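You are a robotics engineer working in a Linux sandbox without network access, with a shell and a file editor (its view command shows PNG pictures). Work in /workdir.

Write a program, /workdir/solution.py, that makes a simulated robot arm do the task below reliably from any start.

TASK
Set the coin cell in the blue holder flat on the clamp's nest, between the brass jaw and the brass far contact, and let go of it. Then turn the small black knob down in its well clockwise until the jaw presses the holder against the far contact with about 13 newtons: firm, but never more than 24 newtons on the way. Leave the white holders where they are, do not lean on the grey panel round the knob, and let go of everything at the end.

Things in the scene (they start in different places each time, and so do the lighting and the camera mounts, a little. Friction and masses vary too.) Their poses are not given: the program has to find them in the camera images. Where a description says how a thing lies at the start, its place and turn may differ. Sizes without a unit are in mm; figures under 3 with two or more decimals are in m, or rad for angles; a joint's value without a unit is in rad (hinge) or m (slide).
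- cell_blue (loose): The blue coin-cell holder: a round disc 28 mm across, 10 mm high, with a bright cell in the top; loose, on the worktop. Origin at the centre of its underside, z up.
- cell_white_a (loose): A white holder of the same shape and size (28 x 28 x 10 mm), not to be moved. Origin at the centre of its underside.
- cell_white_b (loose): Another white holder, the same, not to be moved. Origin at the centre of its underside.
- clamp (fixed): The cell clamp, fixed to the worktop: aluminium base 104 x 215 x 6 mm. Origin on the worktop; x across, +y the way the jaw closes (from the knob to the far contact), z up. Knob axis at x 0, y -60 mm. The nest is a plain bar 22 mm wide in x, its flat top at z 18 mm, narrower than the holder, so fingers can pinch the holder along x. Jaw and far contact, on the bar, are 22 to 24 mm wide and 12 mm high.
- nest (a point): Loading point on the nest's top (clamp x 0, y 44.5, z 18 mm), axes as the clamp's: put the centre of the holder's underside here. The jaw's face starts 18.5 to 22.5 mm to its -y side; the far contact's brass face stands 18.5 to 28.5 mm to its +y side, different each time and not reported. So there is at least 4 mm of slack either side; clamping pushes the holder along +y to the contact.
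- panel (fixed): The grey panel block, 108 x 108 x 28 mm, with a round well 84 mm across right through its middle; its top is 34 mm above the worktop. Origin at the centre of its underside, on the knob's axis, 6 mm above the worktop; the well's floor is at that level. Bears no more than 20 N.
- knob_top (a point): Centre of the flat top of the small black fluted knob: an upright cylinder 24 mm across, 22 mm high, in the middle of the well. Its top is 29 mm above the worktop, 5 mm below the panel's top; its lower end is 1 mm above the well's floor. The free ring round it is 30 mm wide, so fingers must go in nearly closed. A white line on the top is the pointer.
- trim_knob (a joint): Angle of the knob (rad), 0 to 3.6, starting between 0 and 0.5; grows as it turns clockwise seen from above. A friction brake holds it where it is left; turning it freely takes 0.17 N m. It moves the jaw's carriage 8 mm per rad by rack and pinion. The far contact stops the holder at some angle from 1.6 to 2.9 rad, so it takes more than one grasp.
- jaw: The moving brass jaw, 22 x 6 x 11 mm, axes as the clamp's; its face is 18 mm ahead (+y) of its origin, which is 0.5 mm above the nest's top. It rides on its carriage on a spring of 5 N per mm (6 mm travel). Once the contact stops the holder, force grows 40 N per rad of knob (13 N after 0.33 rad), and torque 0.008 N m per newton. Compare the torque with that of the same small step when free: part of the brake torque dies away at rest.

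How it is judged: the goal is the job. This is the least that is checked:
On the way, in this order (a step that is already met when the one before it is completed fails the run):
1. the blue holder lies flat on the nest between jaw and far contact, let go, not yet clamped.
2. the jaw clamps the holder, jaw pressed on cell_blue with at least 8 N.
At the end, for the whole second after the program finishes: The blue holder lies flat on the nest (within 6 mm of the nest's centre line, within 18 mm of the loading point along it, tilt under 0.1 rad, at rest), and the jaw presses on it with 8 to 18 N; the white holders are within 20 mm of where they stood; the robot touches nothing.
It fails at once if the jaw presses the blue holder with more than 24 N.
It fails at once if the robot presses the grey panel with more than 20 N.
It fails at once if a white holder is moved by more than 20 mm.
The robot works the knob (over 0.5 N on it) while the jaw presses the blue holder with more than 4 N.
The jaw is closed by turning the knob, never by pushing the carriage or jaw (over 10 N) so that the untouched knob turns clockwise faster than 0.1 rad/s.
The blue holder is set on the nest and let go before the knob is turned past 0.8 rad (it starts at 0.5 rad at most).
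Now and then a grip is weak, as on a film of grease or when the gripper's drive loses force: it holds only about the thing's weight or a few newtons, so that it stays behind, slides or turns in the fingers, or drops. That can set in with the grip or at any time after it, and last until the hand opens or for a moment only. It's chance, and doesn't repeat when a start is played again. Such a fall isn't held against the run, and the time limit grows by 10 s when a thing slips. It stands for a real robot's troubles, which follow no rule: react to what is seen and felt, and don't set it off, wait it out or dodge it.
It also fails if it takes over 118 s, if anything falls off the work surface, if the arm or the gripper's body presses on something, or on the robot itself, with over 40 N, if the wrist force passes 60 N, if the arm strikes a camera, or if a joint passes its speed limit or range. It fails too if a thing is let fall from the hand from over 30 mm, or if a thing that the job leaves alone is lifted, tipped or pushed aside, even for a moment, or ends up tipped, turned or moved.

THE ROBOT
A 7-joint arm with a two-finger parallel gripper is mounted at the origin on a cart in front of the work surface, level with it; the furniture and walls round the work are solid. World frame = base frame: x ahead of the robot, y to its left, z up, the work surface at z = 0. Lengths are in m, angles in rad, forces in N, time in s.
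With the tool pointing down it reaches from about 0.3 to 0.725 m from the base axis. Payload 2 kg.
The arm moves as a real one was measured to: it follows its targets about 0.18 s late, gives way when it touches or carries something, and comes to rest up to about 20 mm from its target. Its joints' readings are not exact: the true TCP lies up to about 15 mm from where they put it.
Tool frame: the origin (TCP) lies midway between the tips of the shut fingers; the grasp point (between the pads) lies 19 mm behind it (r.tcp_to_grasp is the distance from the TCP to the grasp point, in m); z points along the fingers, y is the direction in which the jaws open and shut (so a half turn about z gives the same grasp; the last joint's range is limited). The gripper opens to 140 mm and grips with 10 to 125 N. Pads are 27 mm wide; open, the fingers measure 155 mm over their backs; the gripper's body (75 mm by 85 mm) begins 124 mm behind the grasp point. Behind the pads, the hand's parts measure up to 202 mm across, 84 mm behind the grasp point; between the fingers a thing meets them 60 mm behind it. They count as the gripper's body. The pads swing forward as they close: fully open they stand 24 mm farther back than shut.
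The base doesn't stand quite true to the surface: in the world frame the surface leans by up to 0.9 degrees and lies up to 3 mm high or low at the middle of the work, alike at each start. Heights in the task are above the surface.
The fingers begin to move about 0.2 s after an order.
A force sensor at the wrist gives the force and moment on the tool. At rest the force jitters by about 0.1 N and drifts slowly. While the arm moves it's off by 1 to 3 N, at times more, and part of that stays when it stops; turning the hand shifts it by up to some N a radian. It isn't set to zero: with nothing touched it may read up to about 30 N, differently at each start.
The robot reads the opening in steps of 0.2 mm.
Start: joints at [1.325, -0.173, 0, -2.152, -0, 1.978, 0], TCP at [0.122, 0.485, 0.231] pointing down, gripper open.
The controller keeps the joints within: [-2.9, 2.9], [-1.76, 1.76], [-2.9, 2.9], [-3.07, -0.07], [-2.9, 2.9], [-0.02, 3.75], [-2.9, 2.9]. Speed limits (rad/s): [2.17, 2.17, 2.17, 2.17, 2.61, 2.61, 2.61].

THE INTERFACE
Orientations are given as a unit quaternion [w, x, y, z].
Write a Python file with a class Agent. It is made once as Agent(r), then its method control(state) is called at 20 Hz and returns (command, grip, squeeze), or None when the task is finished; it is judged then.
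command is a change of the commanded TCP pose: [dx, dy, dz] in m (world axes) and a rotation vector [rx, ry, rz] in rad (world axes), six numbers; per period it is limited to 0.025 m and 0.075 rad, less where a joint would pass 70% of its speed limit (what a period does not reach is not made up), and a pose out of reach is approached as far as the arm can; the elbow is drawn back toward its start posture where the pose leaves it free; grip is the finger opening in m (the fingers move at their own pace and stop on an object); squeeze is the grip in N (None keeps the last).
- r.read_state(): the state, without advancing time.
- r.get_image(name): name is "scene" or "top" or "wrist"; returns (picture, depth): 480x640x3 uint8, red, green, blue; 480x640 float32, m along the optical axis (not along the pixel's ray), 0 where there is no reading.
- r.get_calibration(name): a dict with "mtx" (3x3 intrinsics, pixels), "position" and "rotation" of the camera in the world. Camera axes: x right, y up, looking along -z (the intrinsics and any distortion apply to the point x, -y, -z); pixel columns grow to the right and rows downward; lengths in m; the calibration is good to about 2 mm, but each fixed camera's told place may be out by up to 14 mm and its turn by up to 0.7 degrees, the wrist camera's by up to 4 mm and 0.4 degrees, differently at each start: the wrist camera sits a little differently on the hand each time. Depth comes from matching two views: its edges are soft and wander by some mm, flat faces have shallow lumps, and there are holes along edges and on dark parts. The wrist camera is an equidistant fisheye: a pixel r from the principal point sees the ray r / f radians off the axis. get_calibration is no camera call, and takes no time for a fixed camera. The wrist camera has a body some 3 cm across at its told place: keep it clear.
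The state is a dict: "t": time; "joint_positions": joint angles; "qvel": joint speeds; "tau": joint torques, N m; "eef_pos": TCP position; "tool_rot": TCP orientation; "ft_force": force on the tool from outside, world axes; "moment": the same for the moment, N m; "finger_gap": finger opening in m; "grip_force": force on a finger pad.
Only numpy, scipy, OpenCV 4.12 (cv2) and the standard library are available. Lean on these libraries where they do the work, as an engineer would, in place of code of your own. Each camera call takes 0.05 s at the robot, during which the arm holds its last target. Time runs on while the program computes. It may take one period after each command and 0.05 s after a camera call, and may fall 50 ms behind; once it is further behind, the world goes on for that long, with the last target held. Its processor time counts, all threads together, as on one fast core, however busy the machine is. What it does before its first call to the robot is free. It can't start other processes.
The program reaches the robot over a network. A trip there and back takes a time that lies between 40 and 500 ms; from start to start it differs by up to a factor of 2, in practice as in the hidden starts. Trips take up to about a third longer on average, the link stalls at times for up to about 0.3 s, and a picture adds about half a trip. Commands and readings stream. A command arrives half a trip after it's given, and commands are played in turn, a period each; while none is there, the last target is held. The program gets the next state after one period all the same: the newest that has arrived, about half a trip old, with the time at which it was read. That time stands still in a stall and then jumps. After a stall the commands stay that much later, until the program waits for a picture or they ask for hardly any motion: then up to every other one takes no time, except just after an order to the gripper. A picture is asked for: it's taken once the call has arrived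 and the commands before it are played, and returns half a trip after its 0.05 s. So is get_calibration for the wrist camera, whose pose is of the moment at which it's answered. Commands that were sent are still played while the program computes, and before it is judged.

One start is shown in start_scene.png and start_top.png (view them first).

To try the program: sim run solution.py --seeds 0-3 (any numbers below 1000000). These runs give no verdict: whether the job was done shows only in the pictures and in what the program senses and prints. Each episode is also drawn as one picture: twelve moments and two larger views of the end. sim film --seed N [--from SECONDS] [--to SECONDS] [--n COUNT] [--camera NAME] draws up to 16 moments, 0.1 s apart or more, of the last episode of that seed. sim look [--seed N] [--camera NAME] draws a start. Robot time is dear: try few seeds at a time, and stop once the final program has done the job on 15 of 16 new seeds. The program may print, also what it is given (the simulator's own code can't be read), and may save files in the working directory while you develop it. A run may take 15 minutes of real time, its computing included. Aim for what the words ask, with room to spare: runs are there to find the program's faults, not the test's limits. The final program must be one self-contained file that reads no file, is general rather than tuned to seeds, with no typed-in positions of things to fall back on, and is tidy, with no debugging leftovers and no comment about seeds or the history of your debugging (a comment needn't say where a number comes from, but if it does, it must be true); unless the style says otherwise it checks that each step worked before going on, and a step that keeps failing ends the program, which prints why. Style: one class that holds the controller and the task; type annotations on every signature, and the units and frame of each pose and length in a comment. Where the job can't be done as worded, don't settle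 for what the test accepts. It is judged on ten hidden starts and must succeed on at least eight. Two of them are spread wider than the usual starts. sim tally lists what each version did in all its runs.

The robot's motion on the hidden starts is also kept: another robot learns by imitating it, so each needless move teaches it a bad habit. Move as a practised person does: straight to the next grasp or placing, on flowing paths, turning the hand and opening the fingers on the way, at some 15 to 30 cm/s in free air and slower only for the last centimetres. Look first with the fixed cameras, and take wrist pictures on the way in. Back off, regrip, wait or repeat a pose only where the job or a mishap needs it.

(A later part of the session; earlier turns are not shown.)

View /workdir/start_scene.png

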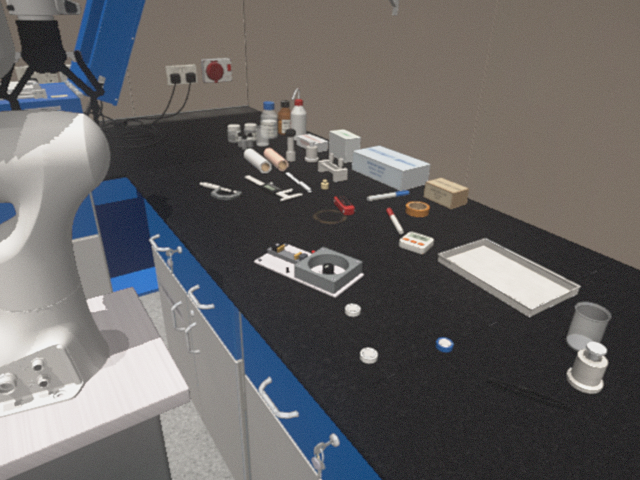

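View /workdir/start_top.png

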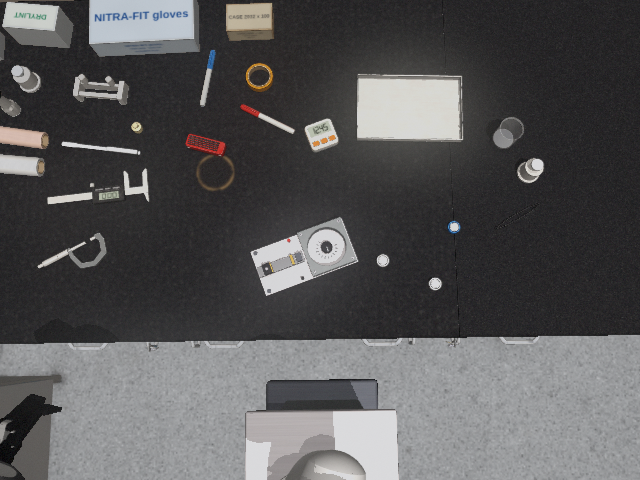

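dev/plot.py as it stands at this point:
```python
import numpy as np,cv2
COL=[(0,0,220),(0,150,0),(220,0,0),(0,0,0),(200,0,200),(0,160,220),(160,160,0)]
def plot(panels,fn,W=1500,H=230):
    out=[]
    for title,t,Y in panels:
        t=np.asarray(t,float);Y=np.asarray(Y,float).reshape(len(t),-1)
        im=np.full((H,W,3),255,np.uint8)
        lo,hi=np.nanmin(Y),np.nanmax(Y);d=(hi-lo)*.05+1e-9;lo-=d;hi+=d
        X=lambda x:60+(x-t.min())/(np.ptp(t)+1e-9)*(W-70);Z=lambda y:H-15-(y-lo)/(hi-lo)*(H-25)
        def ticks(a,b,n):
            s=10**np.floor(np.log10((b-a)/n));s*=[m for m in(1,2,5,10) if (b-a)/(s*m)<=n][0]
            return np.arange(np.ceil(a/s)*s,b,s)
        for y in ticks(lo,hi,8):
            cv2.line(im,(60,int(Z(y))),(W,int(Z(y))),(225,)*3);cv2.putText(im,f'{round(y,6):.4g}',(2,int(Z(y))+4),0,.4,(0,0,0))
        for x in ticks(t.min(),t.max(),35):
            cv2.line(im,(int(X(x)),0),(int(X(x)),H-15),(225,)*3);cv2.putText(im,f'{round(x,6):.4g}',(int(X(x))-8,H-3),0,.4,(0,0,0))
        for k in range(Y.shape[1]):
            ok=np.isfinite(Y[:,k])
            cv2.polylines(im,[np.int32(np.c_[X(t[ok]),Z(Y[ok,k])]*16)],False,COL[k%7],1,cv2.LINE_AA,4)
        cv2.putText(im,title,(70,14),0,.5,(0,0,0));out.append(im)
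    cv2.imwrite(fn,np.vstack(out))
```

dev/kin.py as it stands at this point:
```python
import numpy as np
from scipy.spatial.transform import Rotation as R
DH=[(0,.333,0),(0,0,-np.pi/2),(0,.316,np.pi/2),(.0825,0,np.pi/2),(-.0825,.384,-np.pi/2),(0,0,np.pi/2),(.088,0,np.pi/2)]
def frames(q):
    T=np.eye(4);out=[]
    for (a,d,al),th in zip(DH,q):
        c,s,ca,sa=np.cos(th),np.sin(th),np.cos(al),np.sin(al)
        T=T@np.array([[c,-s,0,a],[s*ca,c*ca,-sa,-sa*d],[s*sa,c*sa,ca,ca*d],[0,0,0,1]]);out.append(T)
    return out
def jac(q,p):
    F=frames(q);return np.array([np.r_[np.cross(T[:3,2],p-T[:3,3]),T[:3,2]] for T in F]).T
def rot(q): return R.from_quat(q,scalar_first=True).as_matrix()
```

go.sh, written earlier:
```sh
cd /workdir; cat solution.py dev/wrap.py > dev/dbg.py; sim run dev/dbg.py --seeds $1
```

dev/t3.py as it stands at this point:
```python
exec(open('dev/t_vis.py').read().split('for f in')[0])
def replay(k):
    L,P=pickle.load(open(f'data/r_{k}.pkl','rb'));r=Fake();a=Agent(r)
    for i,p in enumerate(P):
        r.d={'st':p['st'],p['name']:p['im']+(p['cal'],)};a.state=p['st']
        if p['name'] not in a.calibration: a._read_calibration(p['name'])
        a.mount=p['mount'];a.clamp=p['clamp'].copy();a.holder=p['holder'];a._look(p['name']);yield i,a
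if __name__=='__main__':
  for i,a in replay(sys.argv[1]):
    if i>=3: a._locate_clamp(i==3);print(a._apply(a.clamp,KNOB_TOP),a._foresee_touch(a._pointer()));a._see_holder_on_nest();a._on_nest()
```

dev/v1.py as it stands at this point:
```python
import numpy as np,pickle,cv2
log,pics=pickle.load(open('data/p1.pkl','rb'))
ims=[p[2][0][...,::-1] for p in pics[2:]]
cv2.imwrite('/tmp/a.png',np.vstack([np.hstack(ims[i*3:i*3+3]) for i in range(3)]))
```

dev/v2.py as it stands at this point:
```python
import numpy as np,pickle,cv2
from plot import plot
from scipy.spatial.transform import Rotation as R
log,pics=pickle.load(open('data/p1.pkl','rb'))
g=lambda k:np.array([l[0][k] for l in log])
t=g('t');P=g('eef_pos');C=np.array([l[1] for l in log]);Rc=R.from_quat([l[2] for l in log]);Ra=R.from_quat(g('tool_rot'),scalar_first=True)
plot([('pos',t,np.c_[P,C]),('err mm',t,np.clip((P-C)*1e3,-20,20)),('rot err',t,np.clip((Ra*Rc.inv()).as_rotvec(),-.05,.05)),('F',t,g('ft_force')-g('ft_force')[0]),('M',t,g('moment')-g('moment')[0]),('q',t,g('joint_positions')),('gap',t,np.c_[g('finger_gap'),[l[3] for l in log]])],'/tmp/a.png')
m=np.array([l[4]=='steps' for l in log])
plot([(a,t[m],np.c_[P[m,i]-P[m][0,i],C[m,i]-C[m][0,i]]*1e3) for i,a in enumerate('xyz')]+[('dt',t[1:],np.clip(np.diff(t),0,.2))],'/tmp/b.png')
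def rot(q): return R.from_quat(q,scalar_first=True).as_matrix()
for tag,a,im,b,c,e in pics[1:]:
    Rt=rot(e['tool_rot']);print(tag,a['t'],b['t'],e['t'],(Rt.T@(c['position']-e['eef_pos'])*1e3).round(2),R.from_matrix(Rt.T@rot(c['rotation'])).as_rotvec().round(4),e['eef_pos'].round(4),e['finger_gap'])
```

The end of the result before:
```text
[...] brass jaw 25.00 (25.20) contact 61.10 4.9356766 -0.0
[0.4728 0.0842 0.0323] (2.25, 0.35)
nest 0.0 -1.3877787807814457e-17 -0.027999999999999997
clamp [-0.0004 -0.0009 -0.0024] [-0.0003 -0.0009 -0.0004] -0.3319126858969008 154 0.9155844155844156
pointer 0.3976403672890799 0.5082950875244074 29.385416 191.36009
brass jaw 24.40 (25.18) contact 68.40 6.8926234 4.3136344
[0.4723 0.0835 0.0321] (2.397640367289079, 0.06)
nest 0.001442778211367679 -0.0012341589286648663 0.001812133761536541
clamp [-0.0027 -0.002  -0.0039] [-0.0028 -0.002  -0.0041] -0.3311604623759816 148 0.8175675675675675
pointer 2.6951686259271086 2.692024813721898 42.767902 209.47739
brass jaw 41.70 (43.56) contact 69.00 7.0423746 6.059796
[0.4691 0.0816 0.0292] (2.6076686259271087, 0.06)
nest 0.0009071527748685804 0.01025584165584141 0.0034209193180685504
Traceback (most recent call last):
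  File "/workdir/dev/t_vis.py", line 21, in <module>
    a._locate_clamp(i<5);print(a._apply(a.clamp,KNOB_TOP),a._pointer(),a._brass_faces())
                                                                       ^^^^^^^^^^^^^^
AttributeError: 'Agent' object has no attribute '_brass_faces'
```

```bash
cd /workdir; bash dev/go.sh 1-4
```

```text
seed 1: ran (21.62 s, 0.31 s of it while the program computed)
  peaks (forces smoothed over 0.04 s; joint_speed as a share of its limit): {'wrist_N': 12.11, 'joint_speed': 0.41}
  printed:
    mount [ 0.00147554  0.00266278 -0.00064628] 1.0 8
    match 0.8731347918510437
    gap 0.025038
    match 0.776370644569397
    clamp [ 0.0017 -0.0003 -0.0004] [ 0.0051 -0.0003  0.0001] 0.3191373719951711 225 0.9422222222222222
    held [-0.00132139 -0.0002443  -0.00845031]
    clamp [-0.0013  0.0003 -0.0001] [-0.0013  0.0003 -0.0027] 0.3232507036808942 167 0.8802395209580839
    nest 0.0011130022700605036 -0.0024872330922817293 -0.00024483637055392436
    pointer 0.3896592583492105 0.3989806926655008 94.663414 239.69989
    brass jaw 23.70 (25.12) contact 67.60 5.402952 4.6462035
    clamp [-0.     -0.0014 -0.0017] [ 0.     -0.0014  0.0005] 0.32124459414585965 112 0.8928571428571429
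    pointer 2.792666252376413 2.8302170574388814 58.252605 196.0724
    brass jaw 42.40 (44.34) contact 69.00 5.0368915 5.442058
    touch 2.377 knee 2.4871592583492106 turned 2.423 moved 2.403 (2.6176662523764134, 0.06)
    nest 0.0006015456200818559 0.010694906793729066 0.001374314583031085
    Done at 20.1 s: the jaw presses with about 13.0 N
    log 24672
seed 2: ran (20.83 s, 0.37 s of it while the program computed)
  peaks (forces smoothed over 0.04 s; joint_speed as a share of its limit): {'wrist_N': 7.83, 'joint_speed': 0.42}
  printed:
    mount [ 0.00261196 -0.00095018  0.0006776 ] 1.0 7
    match 0.81601482629776
    gap 0.025038
    match 0.7824853658676147
    clamp [-0.0004  0.0004  0.0006] [ 0.0003  0.0064 -0.0001] -0.27775881620384685 225 0.9288888888888889
    held [ 2.64222167e-03 -6.73232260e-05 -6.88657690e-03]
    clamp [-0.0003 -0.0004  0.0009] [-0.0003 -0.0004 -0.0001] -0.2762171072107301 165 0.9393939393939394
    nest 0.00043438823814634375 -0.0009677429599896509 -0.0011994977432593073
    pointer 0.2738497875734892 0.3126642660759099 78.92969 235.31407
    brass jaw 23.40 (24.19) contact 65.00 6.725873 5.115566
    clamp [-0.0005  0.     -0.0008] [-0.0005  0.     -0.0014] -0.2726525192373458 142 0.9084507042253521
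    pointer 2.4194570672899336 2.465744600886139 38.733074 218.2916
    brass jaw 39.40 (41.36) contact 66.40 8.09085 7.012228
    touch 1.974 knee 2.12384978757349 turned 2.175 moved 2.146 (2.2944570672899327, 0.06)
    nest 0.001377902219489524 0.008324990228074244 0.0005852078039078525
    Done at 19.2 s: the jaw presses with about 13.0 N
    log 62719
seed 3: ran (23.68 s, 0.37 s of it while the program computed)
  peaks (forces smoothed over 0.04 s; joint_speed as a share of its limit): {'wrist_N': 5.43, 'joint_speed': 0.45}
  printed:
    mount [-3.71235972e-04 -2.61672661e-05 -1.91616967e-03] 1.0 8
    match 0.8694020509719849
    gap 0.024804
    match 0.7803243398666382
    clamp [ 0.     -0.0009 -0.0002] [ 0.0097  0.0021 -0.0011] 0.06371481142374119 224 0.9017857142857143
    held [ 0.00029933 -0.00024193 -0.00865928]
    clamp [-0.0009 -0.0001 -0.0003] [-0.0009 -0.0001 -0.0008] 0.06619767988480907 166 0.9518072289156626
    nest 0.0013672211876060159 -0.001622823006464505 -0.00015904340944508134
    pointer 0.2073048991740662 0.20335194454400224 42.0 166.1849
    brass jaw 22.70 (23.66) contact 69.70 5.0951495 5.640999
    clamp [-0.0009 -0.0004 -0.0014] [-0.0009 -0.0004 -0.0012] 0.06438872916069284 148 0.918918918918919
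    pointer 3.0577344985605706 3.091490895233561 25.463541 125.84105
    brass jaw 44.50 (46.46) contact 70.60 3.1553206 6.523015
    touch 2.582 knee 2.757304899174067 turned 2.875 moved 2.850 (2.8202344985605703, 0.06)
    nest 0.0004195891473043334 0.012736714636088345 0.0010635733554261641
    Done at 22.1 s: the jaw presses with about 13.0 N
    log 4971
seed 4: ran (21.72 s, 0.37 s of it while the program computed)
  peaks (forces smoothed over 0.04 s; joint_speed as a share of its limit): {'wrist_N': 4.93, 'joint_speed': 0.41}
  printed:
    mount [-0.00112765 -0.00010464  0.00293729] 1.0 7
    match 0.8689969182014465
    gap 0.024569999999999998
    match 0.7855157256126404
    clamp [ 0.0018 -0.0005 -0.0004] [ 0.0019  0.007  -0.0013] -0.2871658294860403 221 0.9864253393665159
    held [ 0.00100096 -0.00018883 -0.0061493 ]
    clamp [-0.0003 -0.0001 -0.0002] [-0.0003 -0.0001 -0.0002] -0.28713097735926335 165 0.9696969696969697
    nest 0.0017581537865595243 -0.0019260610920964066 -0.00034511128794641015
    pointer 0.4541777082774173 0.44404183664966757 43.984375 153.02766
    brass jaw 24.50 (25.63) contact 70.60 5.743662 5.211274
    clamp [-0.0008 -0.0008 -0.0022] [-0.0008 -0.0008 -0.0025] -0.28538427605484035 113 0.8938053097345132
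    pointer 3.0941357410497146 3.13340291301001 42.75 155.12187
    brass jaw 45.00 (46.75) contact 72.30 6.9282284 6.4151692
    touch 2.717 knee 2.7616777082774178 turned 2.648 moved 2.640 (3.006635741049715, 0.06)
    nest 0.001557585970267339 0.013953243346173524 0.0017075132415639138
    Done at 20.3 s: the jaw presses with about 13.6 N
    log 62029
seed 1 drawn, picture: /workdir/pics/film_11_1.png
seed 2 drawn, picture: /workdir/pics/film_11_2.png
seed 3 drawn, picture: /workdir/pics/film_11_3.png
seed 4 drawn, picture: /workdir/pics/film_11_4.png
4 run
```

```bash
cd /workdir; cat > dev/t4.py <<'E'
exec(open('dev/t3.py').read().split('if __name__')[0])
from plot import plot
from kin import rot
import io,contextlib
pan=[];rows=[]
for k in sys.argv[1:]:
    L,P=pickle.load(open(f'data/r_{k}.pkl','rb'));ims=[]
    with contextlib.redirect_stdout(io.StringIO()):
      for i,a in replay(k):
        if i>=3:
            a._locate_clamp(i==3)
            if i==4: a0=a._pointer()
            g=a._grid((.016,.046),.0002)+(0,.038,.0295);im=a._sample(a.rgb,a._apply(a.clamp,g))[...,::-1].copy()
            im=255*(im/np.percentile(im,90)).clip(0,1)**.8
            for y in range(0,85,5): im[:(16 if y%10==0 else 8),int((y+8)*5)]=(0,0,255)
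            ims.append(im)
    rows.append(np.hstack([ims[0],ims[1],ims[-1]]))
    T=[l for l in L if l['tag'].endswith('_turn')];i0=L.index(T[0]) if 0 else [i for i,l in enumerate(L) if l is T[0]][0];T=L[i0-6:i0+len(T)+6]
    yaw=np.unwrap([np.arctan2(*rot(l['st']['tool_rot'])[1::-1,0]) for l in T])
    pan.append((k,a0+yaw[0]-yaw,np.array([l['tq']-T[0]['tq'] for l in T]).clip(.12,1)))
plot(pan,'/tmp/a.png');cv2.imwrite('/tmp/b.png',cv2.resize(np.vstack(rows),None,fx=1.4,fy=1.4).astype(np.uint8))
E
python3 dev/t4.py 27326 24672 62719 4971 62029
```

View /tmp/a.png

View /tmp/b.png

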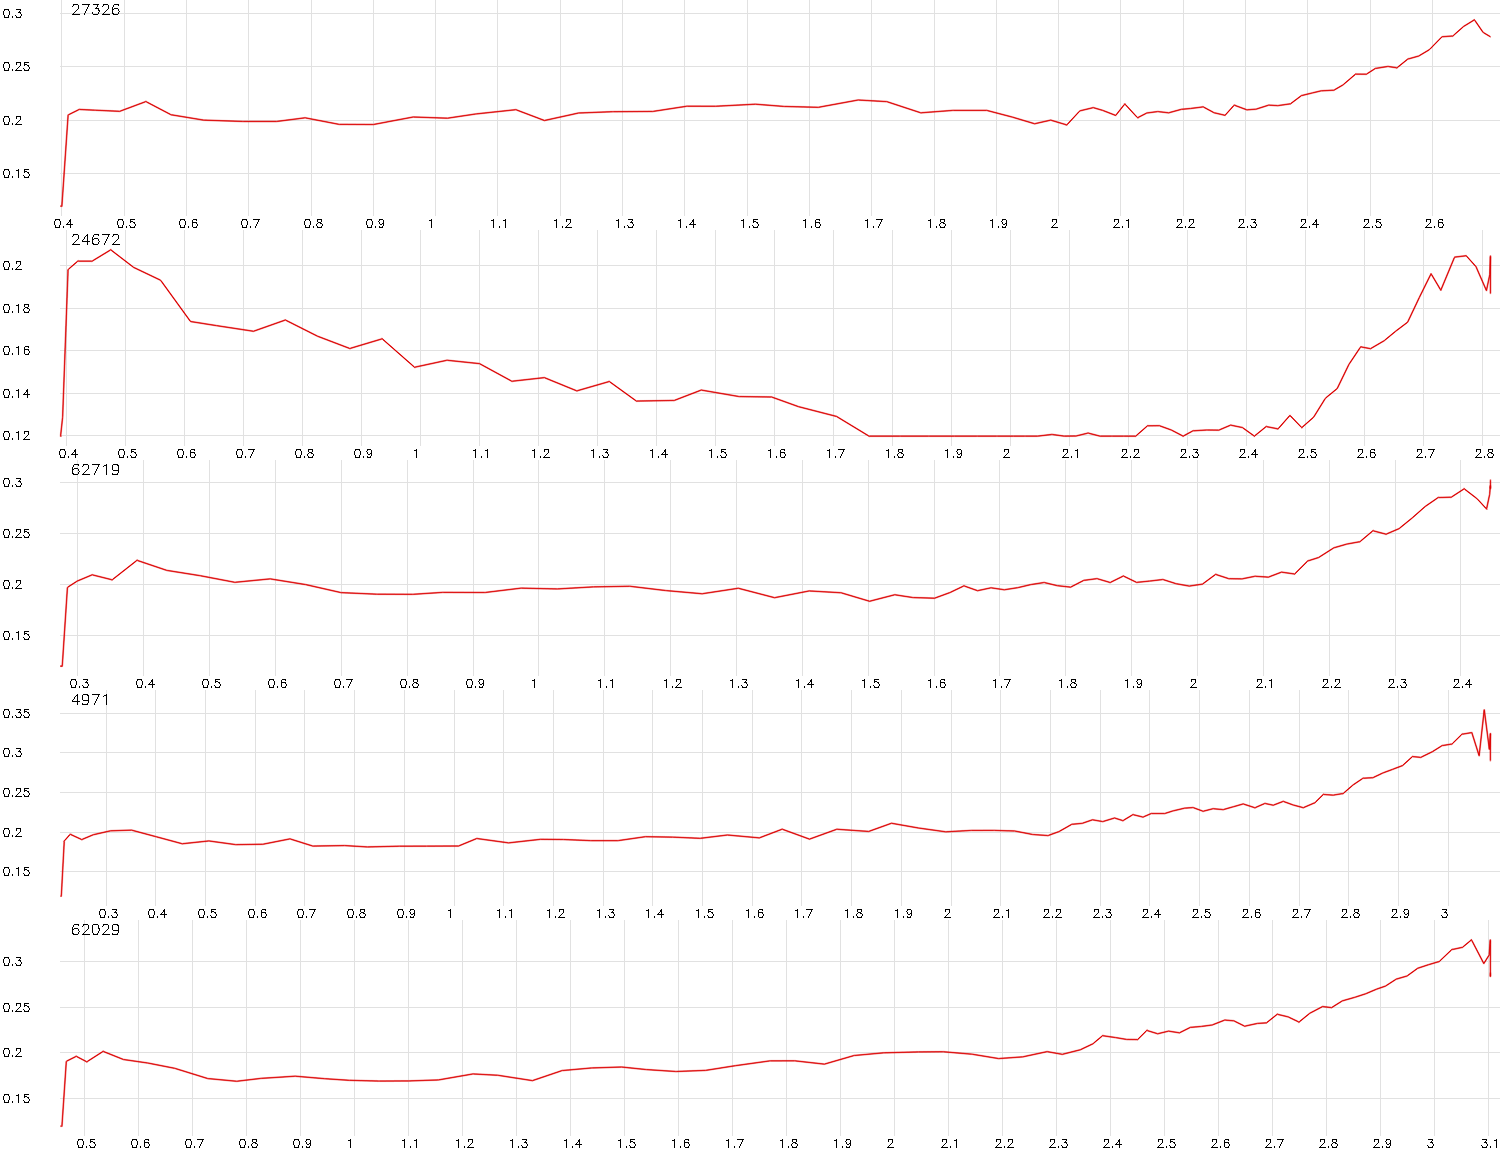

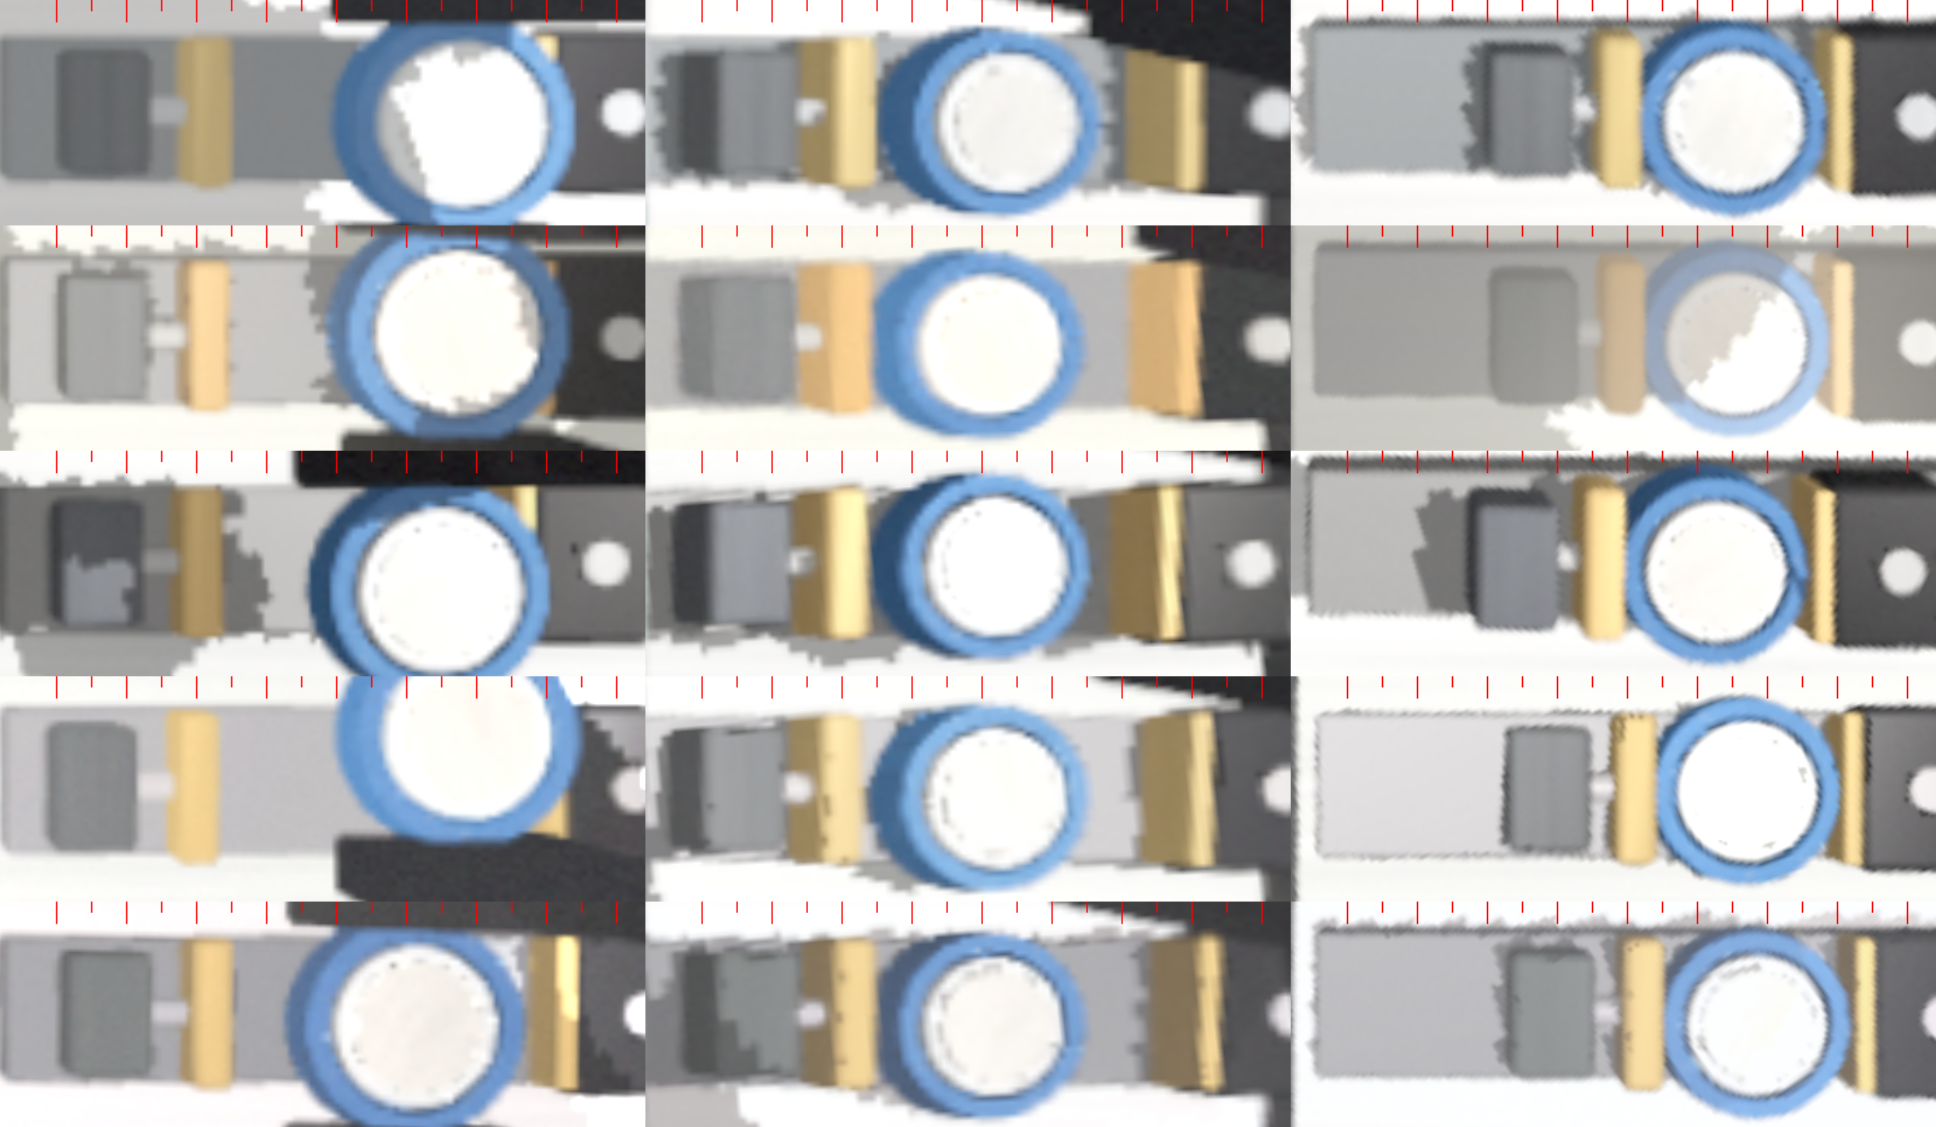

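```bash
cd /workdir; cat > dev/t5.py <<'E'
exec(open('dev/t3.py').read().split('if __name__')[0])
from plot import plot
from kin import rot
import io,contextlib
from scipy.ndimage import gaussian_filter1d as gf
pan=[]
def gap(a,ang):
    c=.022+.008*ang-.012
    g=a._grid((.002,.007),.00005);y=g[0,:,1]
    pr=sum(a._sample(a.rgb,a._apply(a.clamp,g+(x,c,.033))).mean(axis=(0,2)) for x in(-.005,.005))
    d=gf(pr,8,order=1);m=abs(y)<.002;front=c+y[m][np.argmax(abs(d[m]))]
    g2=a._grid((.006,.004),.00005);im=a._sample(a.rgb,a._apply(a.clamp,g2+(0,c+.011,.0295)));b=np.maximum(im[...,0]-im[...,2],0).mean(0)
    jaw=c+.011+g2[0,np.argmin(gf(b,8,order=1)),1]
    return (jaw-front)*1e3,(front-c)*1e3,y*1e3,pr
for k in sys.argv[1:]:
    L,P=pickle.load(open(f'data/r_{k}.pkl','rb'));G=[]
    with contextlib.redirect_stdout(io.StringIO()):
      for i,a in replay(k):
        if i in(3,len(P)-1):
            try:a._locate_clamp(i==3);G.append(gap(a,a._pointer()))
            except Exception: G.append((0,0,0,0))
    T=[l for l in L if l['tag'].endswith('_turn')]
    yaw=np.unwrap([np.arctan2(*rot(l['st']['tool_rot'])[1::-1,0]) for l in T]);th=yaw[0]-yaw;tq=np.array([l['tq'] for l in T])
    m=(th>th[-1]-.68)&(np.r_[0,np.diff(th)]>.012);th_,tq=th[m],tq[m];best=[]
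    for kn in th[-1]-np.arange(.1,.55,.005):
        A=np.c_[th_*0+1,th_,np.maximum(th_-kn,0)];x,r=np.linalg.lstsq(A,tq,rcond=None)[:2];best.append((r[0],th[-1]-kn,*x[1:]))
    b=min(best);print(k,'past knee %.3f drift %.3f slope %.3f'%b[1:],'F %.1f'%(b[1]*b[3]/.008),'gap',np.round(G[0][:2],2),np.round(G[1][:2],2),'F %.1f'%(5*(G[0][0]-G[1][0])))
E
python3 dev/t5.py 27326 24672 62719 4971 62029
```

```text
27326 past knee 0.240 drift 0.028 slope 0.185 F 5.6 gap [12.15 -0.3 ] [8.8 1.4] F 16.8
24672 past knee 0.280 drift 0.019 slope 0.273 F 9.5 gap [11.7  -0.15] [9.75 0.3 ] F 9.8
62719 past knee 0.285 drift 0.019 slope 0.279 F 9.9 gap [11.9 -0.6] [8.2  1.95] F 18.5
4971 past knee 0.315 drift 0.042 slope 0.235 F 9.3 gap [12.35 -0.7 ] [9.35 0.15] F 15.0
62029 past knee 0.285 drift 0.071 slope 0.199 F 7.1 gap [12.   -0.45] [10.   0.3] F 10.0
```

```bash
cd /workdir; cat > dev/exp.py <<'E'

_B2=Agent
class Agent(_B2):
    def _turn(s, free, doubt, unloaded):
        start=s.yaw; knee=2.757-0.207
        yield from s._travel([s.pos],start-(knee-0.6))
        for d in (-0.3,-0.15,0.0,0.12,0.24,0.34,0.44):
            y0=s.yaw; n=int(round((y0-(start-knee-d))/0.008))
            for y in np.linspace(y0,start-knee-d,n+1)[1:]: yield s._follow(s.pos,y,0.0)
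            yield from s._wait(bool,0.4,0.0); s._look('wrist')
        return knee+0.115, knee+0.44
E
cat solution.py dev/wrap.py dev/exp.py > dev/dbg.py; cp data/r_4971.pkl data/r_4971a.pkl; sim run dev/dbg.py --seeds 3 | tail -8
cat > dev/t6.py <<'E'
exec(open('dev/t3.py').read().split('if __name__')[0])
from plot import plot
from kin import rot
import io,contextlib
from scipy.ndimage import gaussian_filter1d as gf
k='4971';L,P=pickle.load(open(f'data/r_{k}.pkl','rb'));ims=[];pan=[]
for i,a in replay(k):
    if i>=5:
        with contextlib.redirect_stdout(io.StringIO()): a._locate_clamp(False);ang=a._pointer()
        g=a._grid((.016,.032),.0001)+(0,.046,.0295);im=a._sample(a.rgb,a._apply(a.clamp,g));y=g[0,:,1]*1e3;ims.append(im[...,::-1])
        b=gf(np.maximum(im[...,0]-im[...,2],0)[100:220].mean(0),4,order=1);gr=gf(im[np.r_[90:130,190:230]].mean(axis=(0,2)),4,order=1)
        f=lambda d,lo,hi:y[(y>lo)&(y<hi)][np.argmax(d[(y>lo)&(y<hi)])]
        c=10+8*ang
        print('hand %.3f pointer %.3f jaw %.2f back %.2f car front %.2f rear %.2f'%(a._heading(a._tool()),ang,f(-b,35,50),f(-b,65,78),f(gr,c-2,c+2),f(-gr,c-14,c-9)),a._apply(np.linalg.inv(a.clamp),a.camera[:3,3]))
cv2.imwrite('/tmp/b.png',np.vstack([np.hstack(ims[i:i+2]) for i in range(0,8,2)]).astype(np.uint8))
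T=[l for l in L if '_turn' in l['tag']]
yaw=np.unwrap([np.arctan2(*rot(l['st']['tool_rot'])[1::-1,0]) for l in T]);th=yaw[0]-yaw;tq=np.array([l['tq'] for l in T]);m=th>1.8
plot([('tq',th[m],tq[m]),('tq t',[l['st']['t'] for l in T],tq)],'/tmp/a.png',H=400)
E
python3 dev/t6.py
```

View /tmp/a.png

View /tmp/b.png

```text
    pointer -3.112819724693828 -3.099777136659014 25.876953 125.92294
    brass jaw 45.40 (47.36) contact 70.30 0.0036542278 6.823095
    touch 2.566 knee 2.8564794828684645 turned 2.990 moved 2.979 (2.25, 0.35)
    nest 0.00127959985454007 0.012641617094343291 0.0004463500124898493
    Done at 32.2 s: the jaw presses with about 13.0 N
    log 4971
seed 3 drawn, picture: /workdir/pics/film_12_3.png
1 run
hand -0.527 pointer 2.453 jaw 41.70 back 74.00 car front 30.40 rear 16.90 [-0.0509 -0.01    0.2383]
hand -0.677 pointer 2.607 jaw 42.90 back 74.00 car front 31.60 rear 17.80 [-0.0425 -0.0027  0.2383]
hand -0.828 pointer 2.753 jaw 43.80 back 73.90 car front 32.60 rear 19.60 [-0.033   0.0033  0.2384]
hand -0.948 pointer 2.866 jaw 43.90 back 73.90 car front 33.60 rear 20.10 [-0.0249  0.0069  0.2382]
hand -1.066 pointer 2.977 jaw 44.00 back 73.90 car front 34.50 rear 21.70 [-0.0164  0.0096  0.2381]
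hand -1.165 pointer 3.083 jaw 44.00 back 73.80 car front 35.10 rear 22.10 [-0.0091  0.0111  0.2379]
hand -1.263 pointer 3.179 jaw 43.90 back 73.40 car front 35.60 rear 22.80 [-0.002   0.0118  0.2371]
hand -1.275 pointer 3.170 jaw 43.80 back 73.40 car front 35.50 rear 22.70 [-0.0012  0.0105  0.2364]
```

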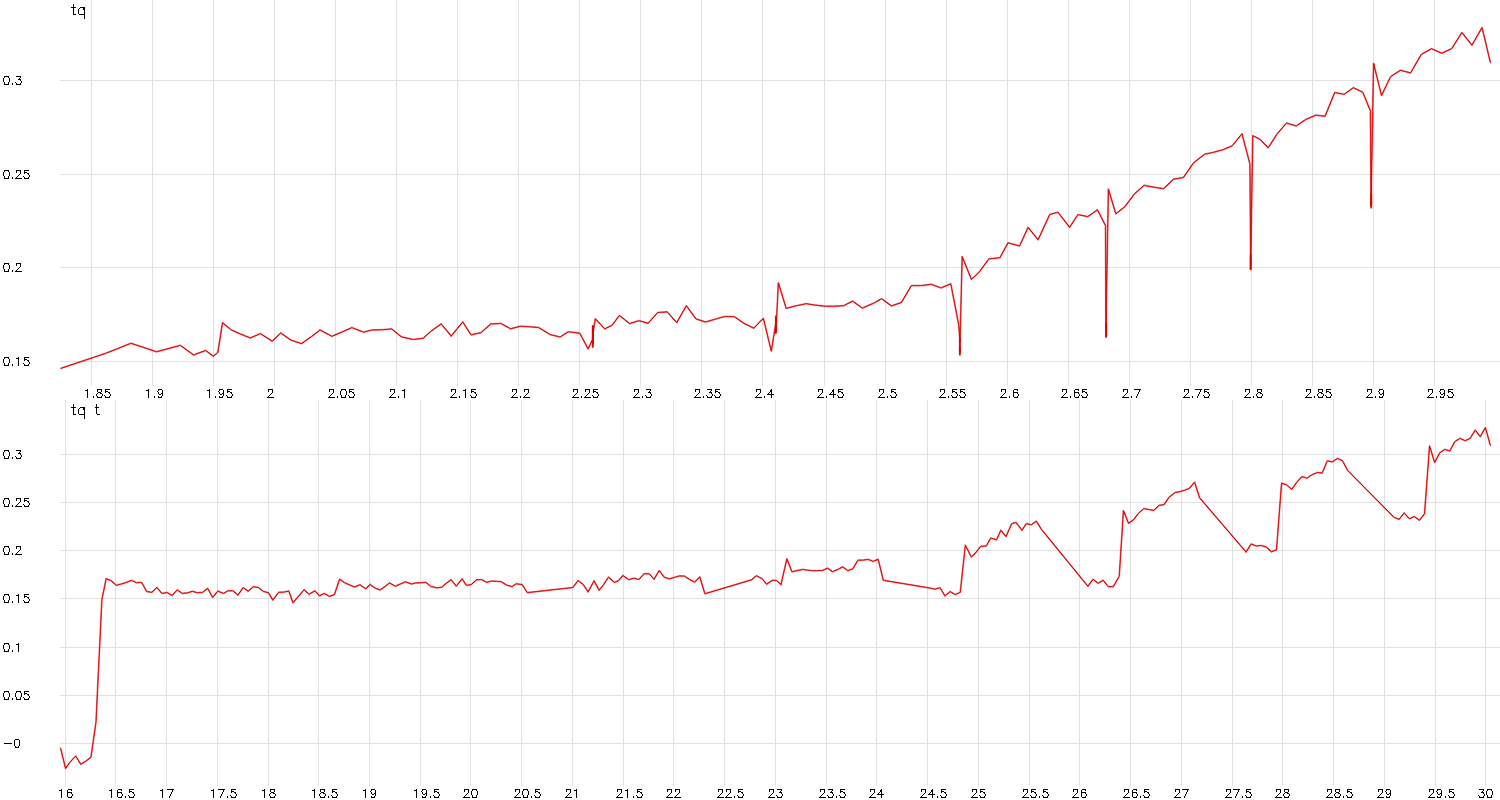

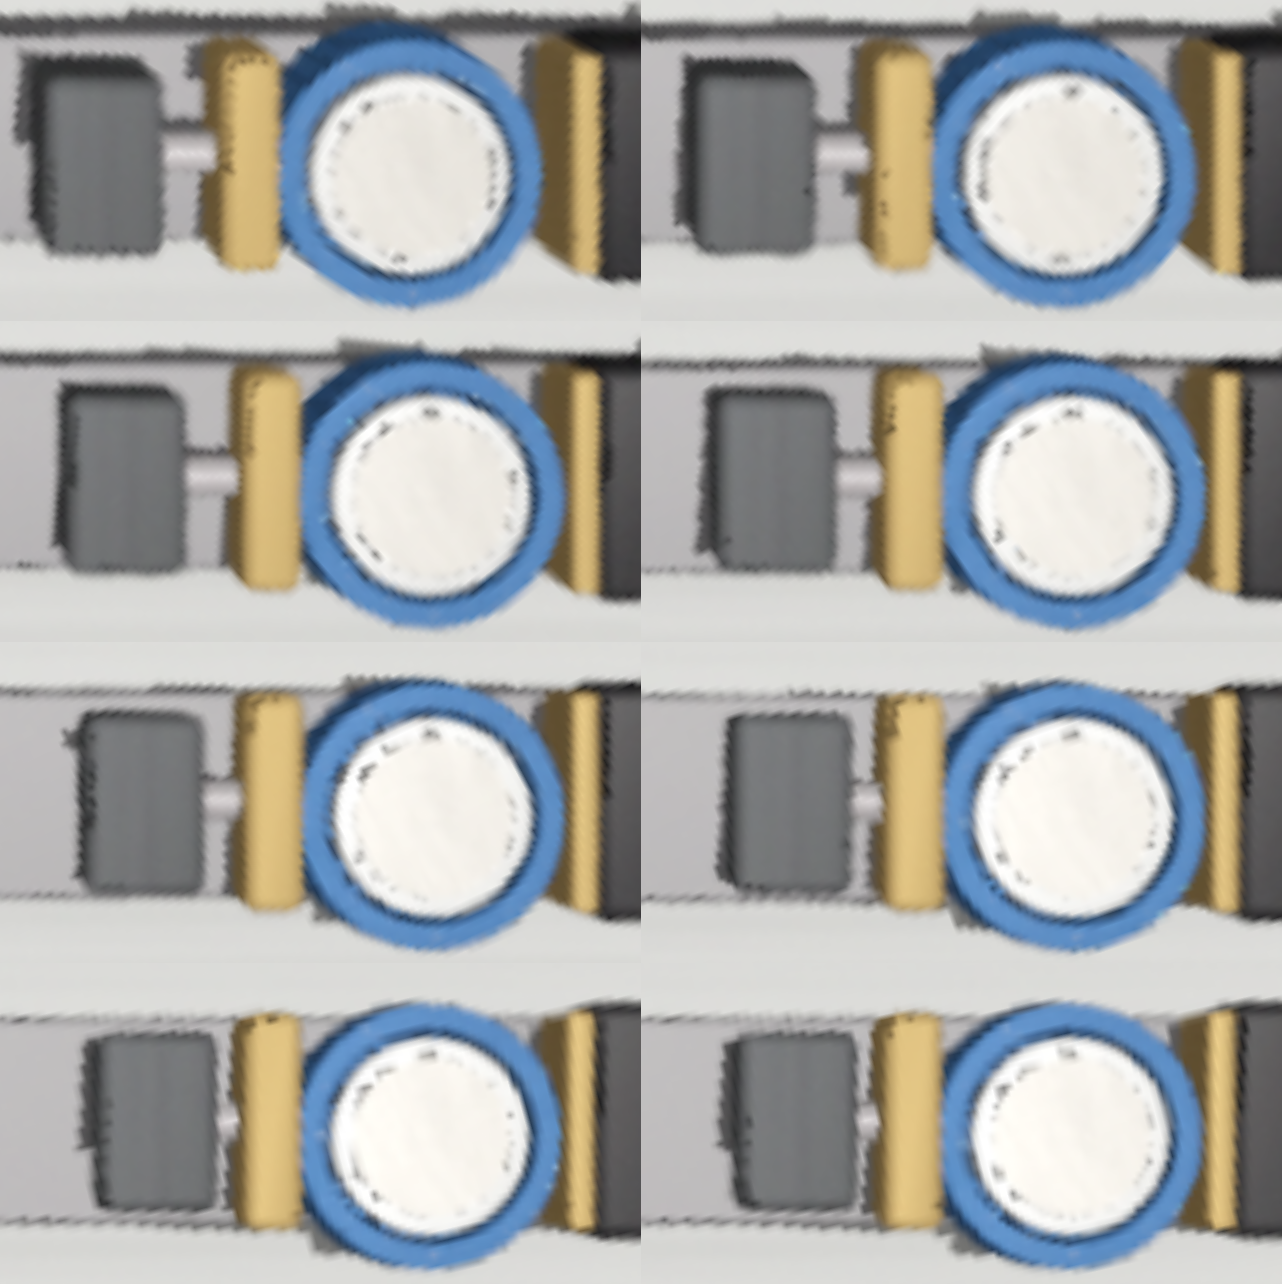

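```bash
cd /workdir; cat > dev/t7.py <<'E'
exec(open('dev/t3.py').read().split('if __name__')[0])
from kin import rot
import io,contextlib
from plot import plot
pan=[]
for k in sys.argv[1:]:
    L,P=pickle.load(open(f'data/r_{k}.pkl','rb'))
    with contextlib.redirect_stdout(io.StringIO()):
      for i,a in replay(k):
        if i==3:
            a._locate_clamp(True);c3=a.clamp.copy();T=a._tool();h=a._apply(np.linalg.inv(T),a._find_holder(a._frame(T[:3,3]+(0,0,.008)),(.025,.025),.0005))
        if i==4: a._locate_clamp(False);a._see_holder_on_nest();seen=a._apply(np.linalg.inv(a.clamp),a.holder)
    D=[l for l in L if '_place/_descend' in l['tag'] or '_place/_open' in l['tag']]
    X=np.array([a._apply(np.linalg.inv(c3)@a._pose(l['st']['eef_pos'],l['st']['tool_rot']),h) for l in D])-(0,.0445,.028)
    F=np.array([l['st']['ft_force'][2] for l in D])
    print(k,X[-3]*1e3,(seen-(0,.0445,.028))*1e3)
    pan.append((k,[l['st']['t'] for l in D],np.c_[(X*1e3).clip(-6,14),F-F[0]]))
    for p in P[2:5]:
        b=[l for l in L if l['st']['t']<p['st']['t']][-1]
        print('   ',(p['st']['eef_pos']-b['pos'])*1e3,np.abs(p['st']['qvel']).max())
plot(pan,'/tmp/a.png')
E
python3 dev/t7.py 27326 24672 62719 4971a 62029
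```

View /tmp/a.png

```text
27326 [0.5493 0.1701 1.2681] [ 1.4428 -1.2342  1.8121]
    [-0.6299  0.4819  0.0696] 0.14305852690428225
    [ 0.6004  1.607  -0.4741] 0.004473815185397693
    [-0.2088 -2.2678  0.1211] 0.01864066715282357
24672 [ 0.8474 -1.2791 -0.2589] [ 1.113  -2.4872 -0.2448]
    [-0.9445  1.1519  0.4362] 0.07285641801709326
    [ 1.717   1.1451 -1.1248] 0.0033273613691314334
    [-1.5048 -1.1247  1.0901] 0.04799402878322782
62719 [ 0.1243 -0.2875 -1.5567] [ 0.4344 -0.9677 -1.1995]
    [-0.6994  1.5074  1.6114] 0.16537450810951643
    [ 2.2215 -0.0609 -0.858 ] 0.002168371569600867
    [ 0.1699 -2.3572  0.292 ] 0.008585507893777043
4971a [-0.7131 -0.7108 -0.8171] [ 1.3672 -1.6228 -0.159 ]
    [-0.5746  0.1367 -1.0439] 0.07706074999995731
    [ 0.0543  1.8531 -0.499 ] 0.001419736495390346
    [ 2.2631 -2.1519 -0.3973] 0.011433653123613335
62029 [ 1.2336 -1.0997 -0.2915] [ 1.7582 -1.9261 -0.3451]
    [0.5102 2.7944 2.9422] 0.24755973533713768
    [ 0.5586  0.2301 -1.5332] 0.005062985385060489
    [ 0.5831 -1.4412 -0.2499] 0.018195195052704453
```

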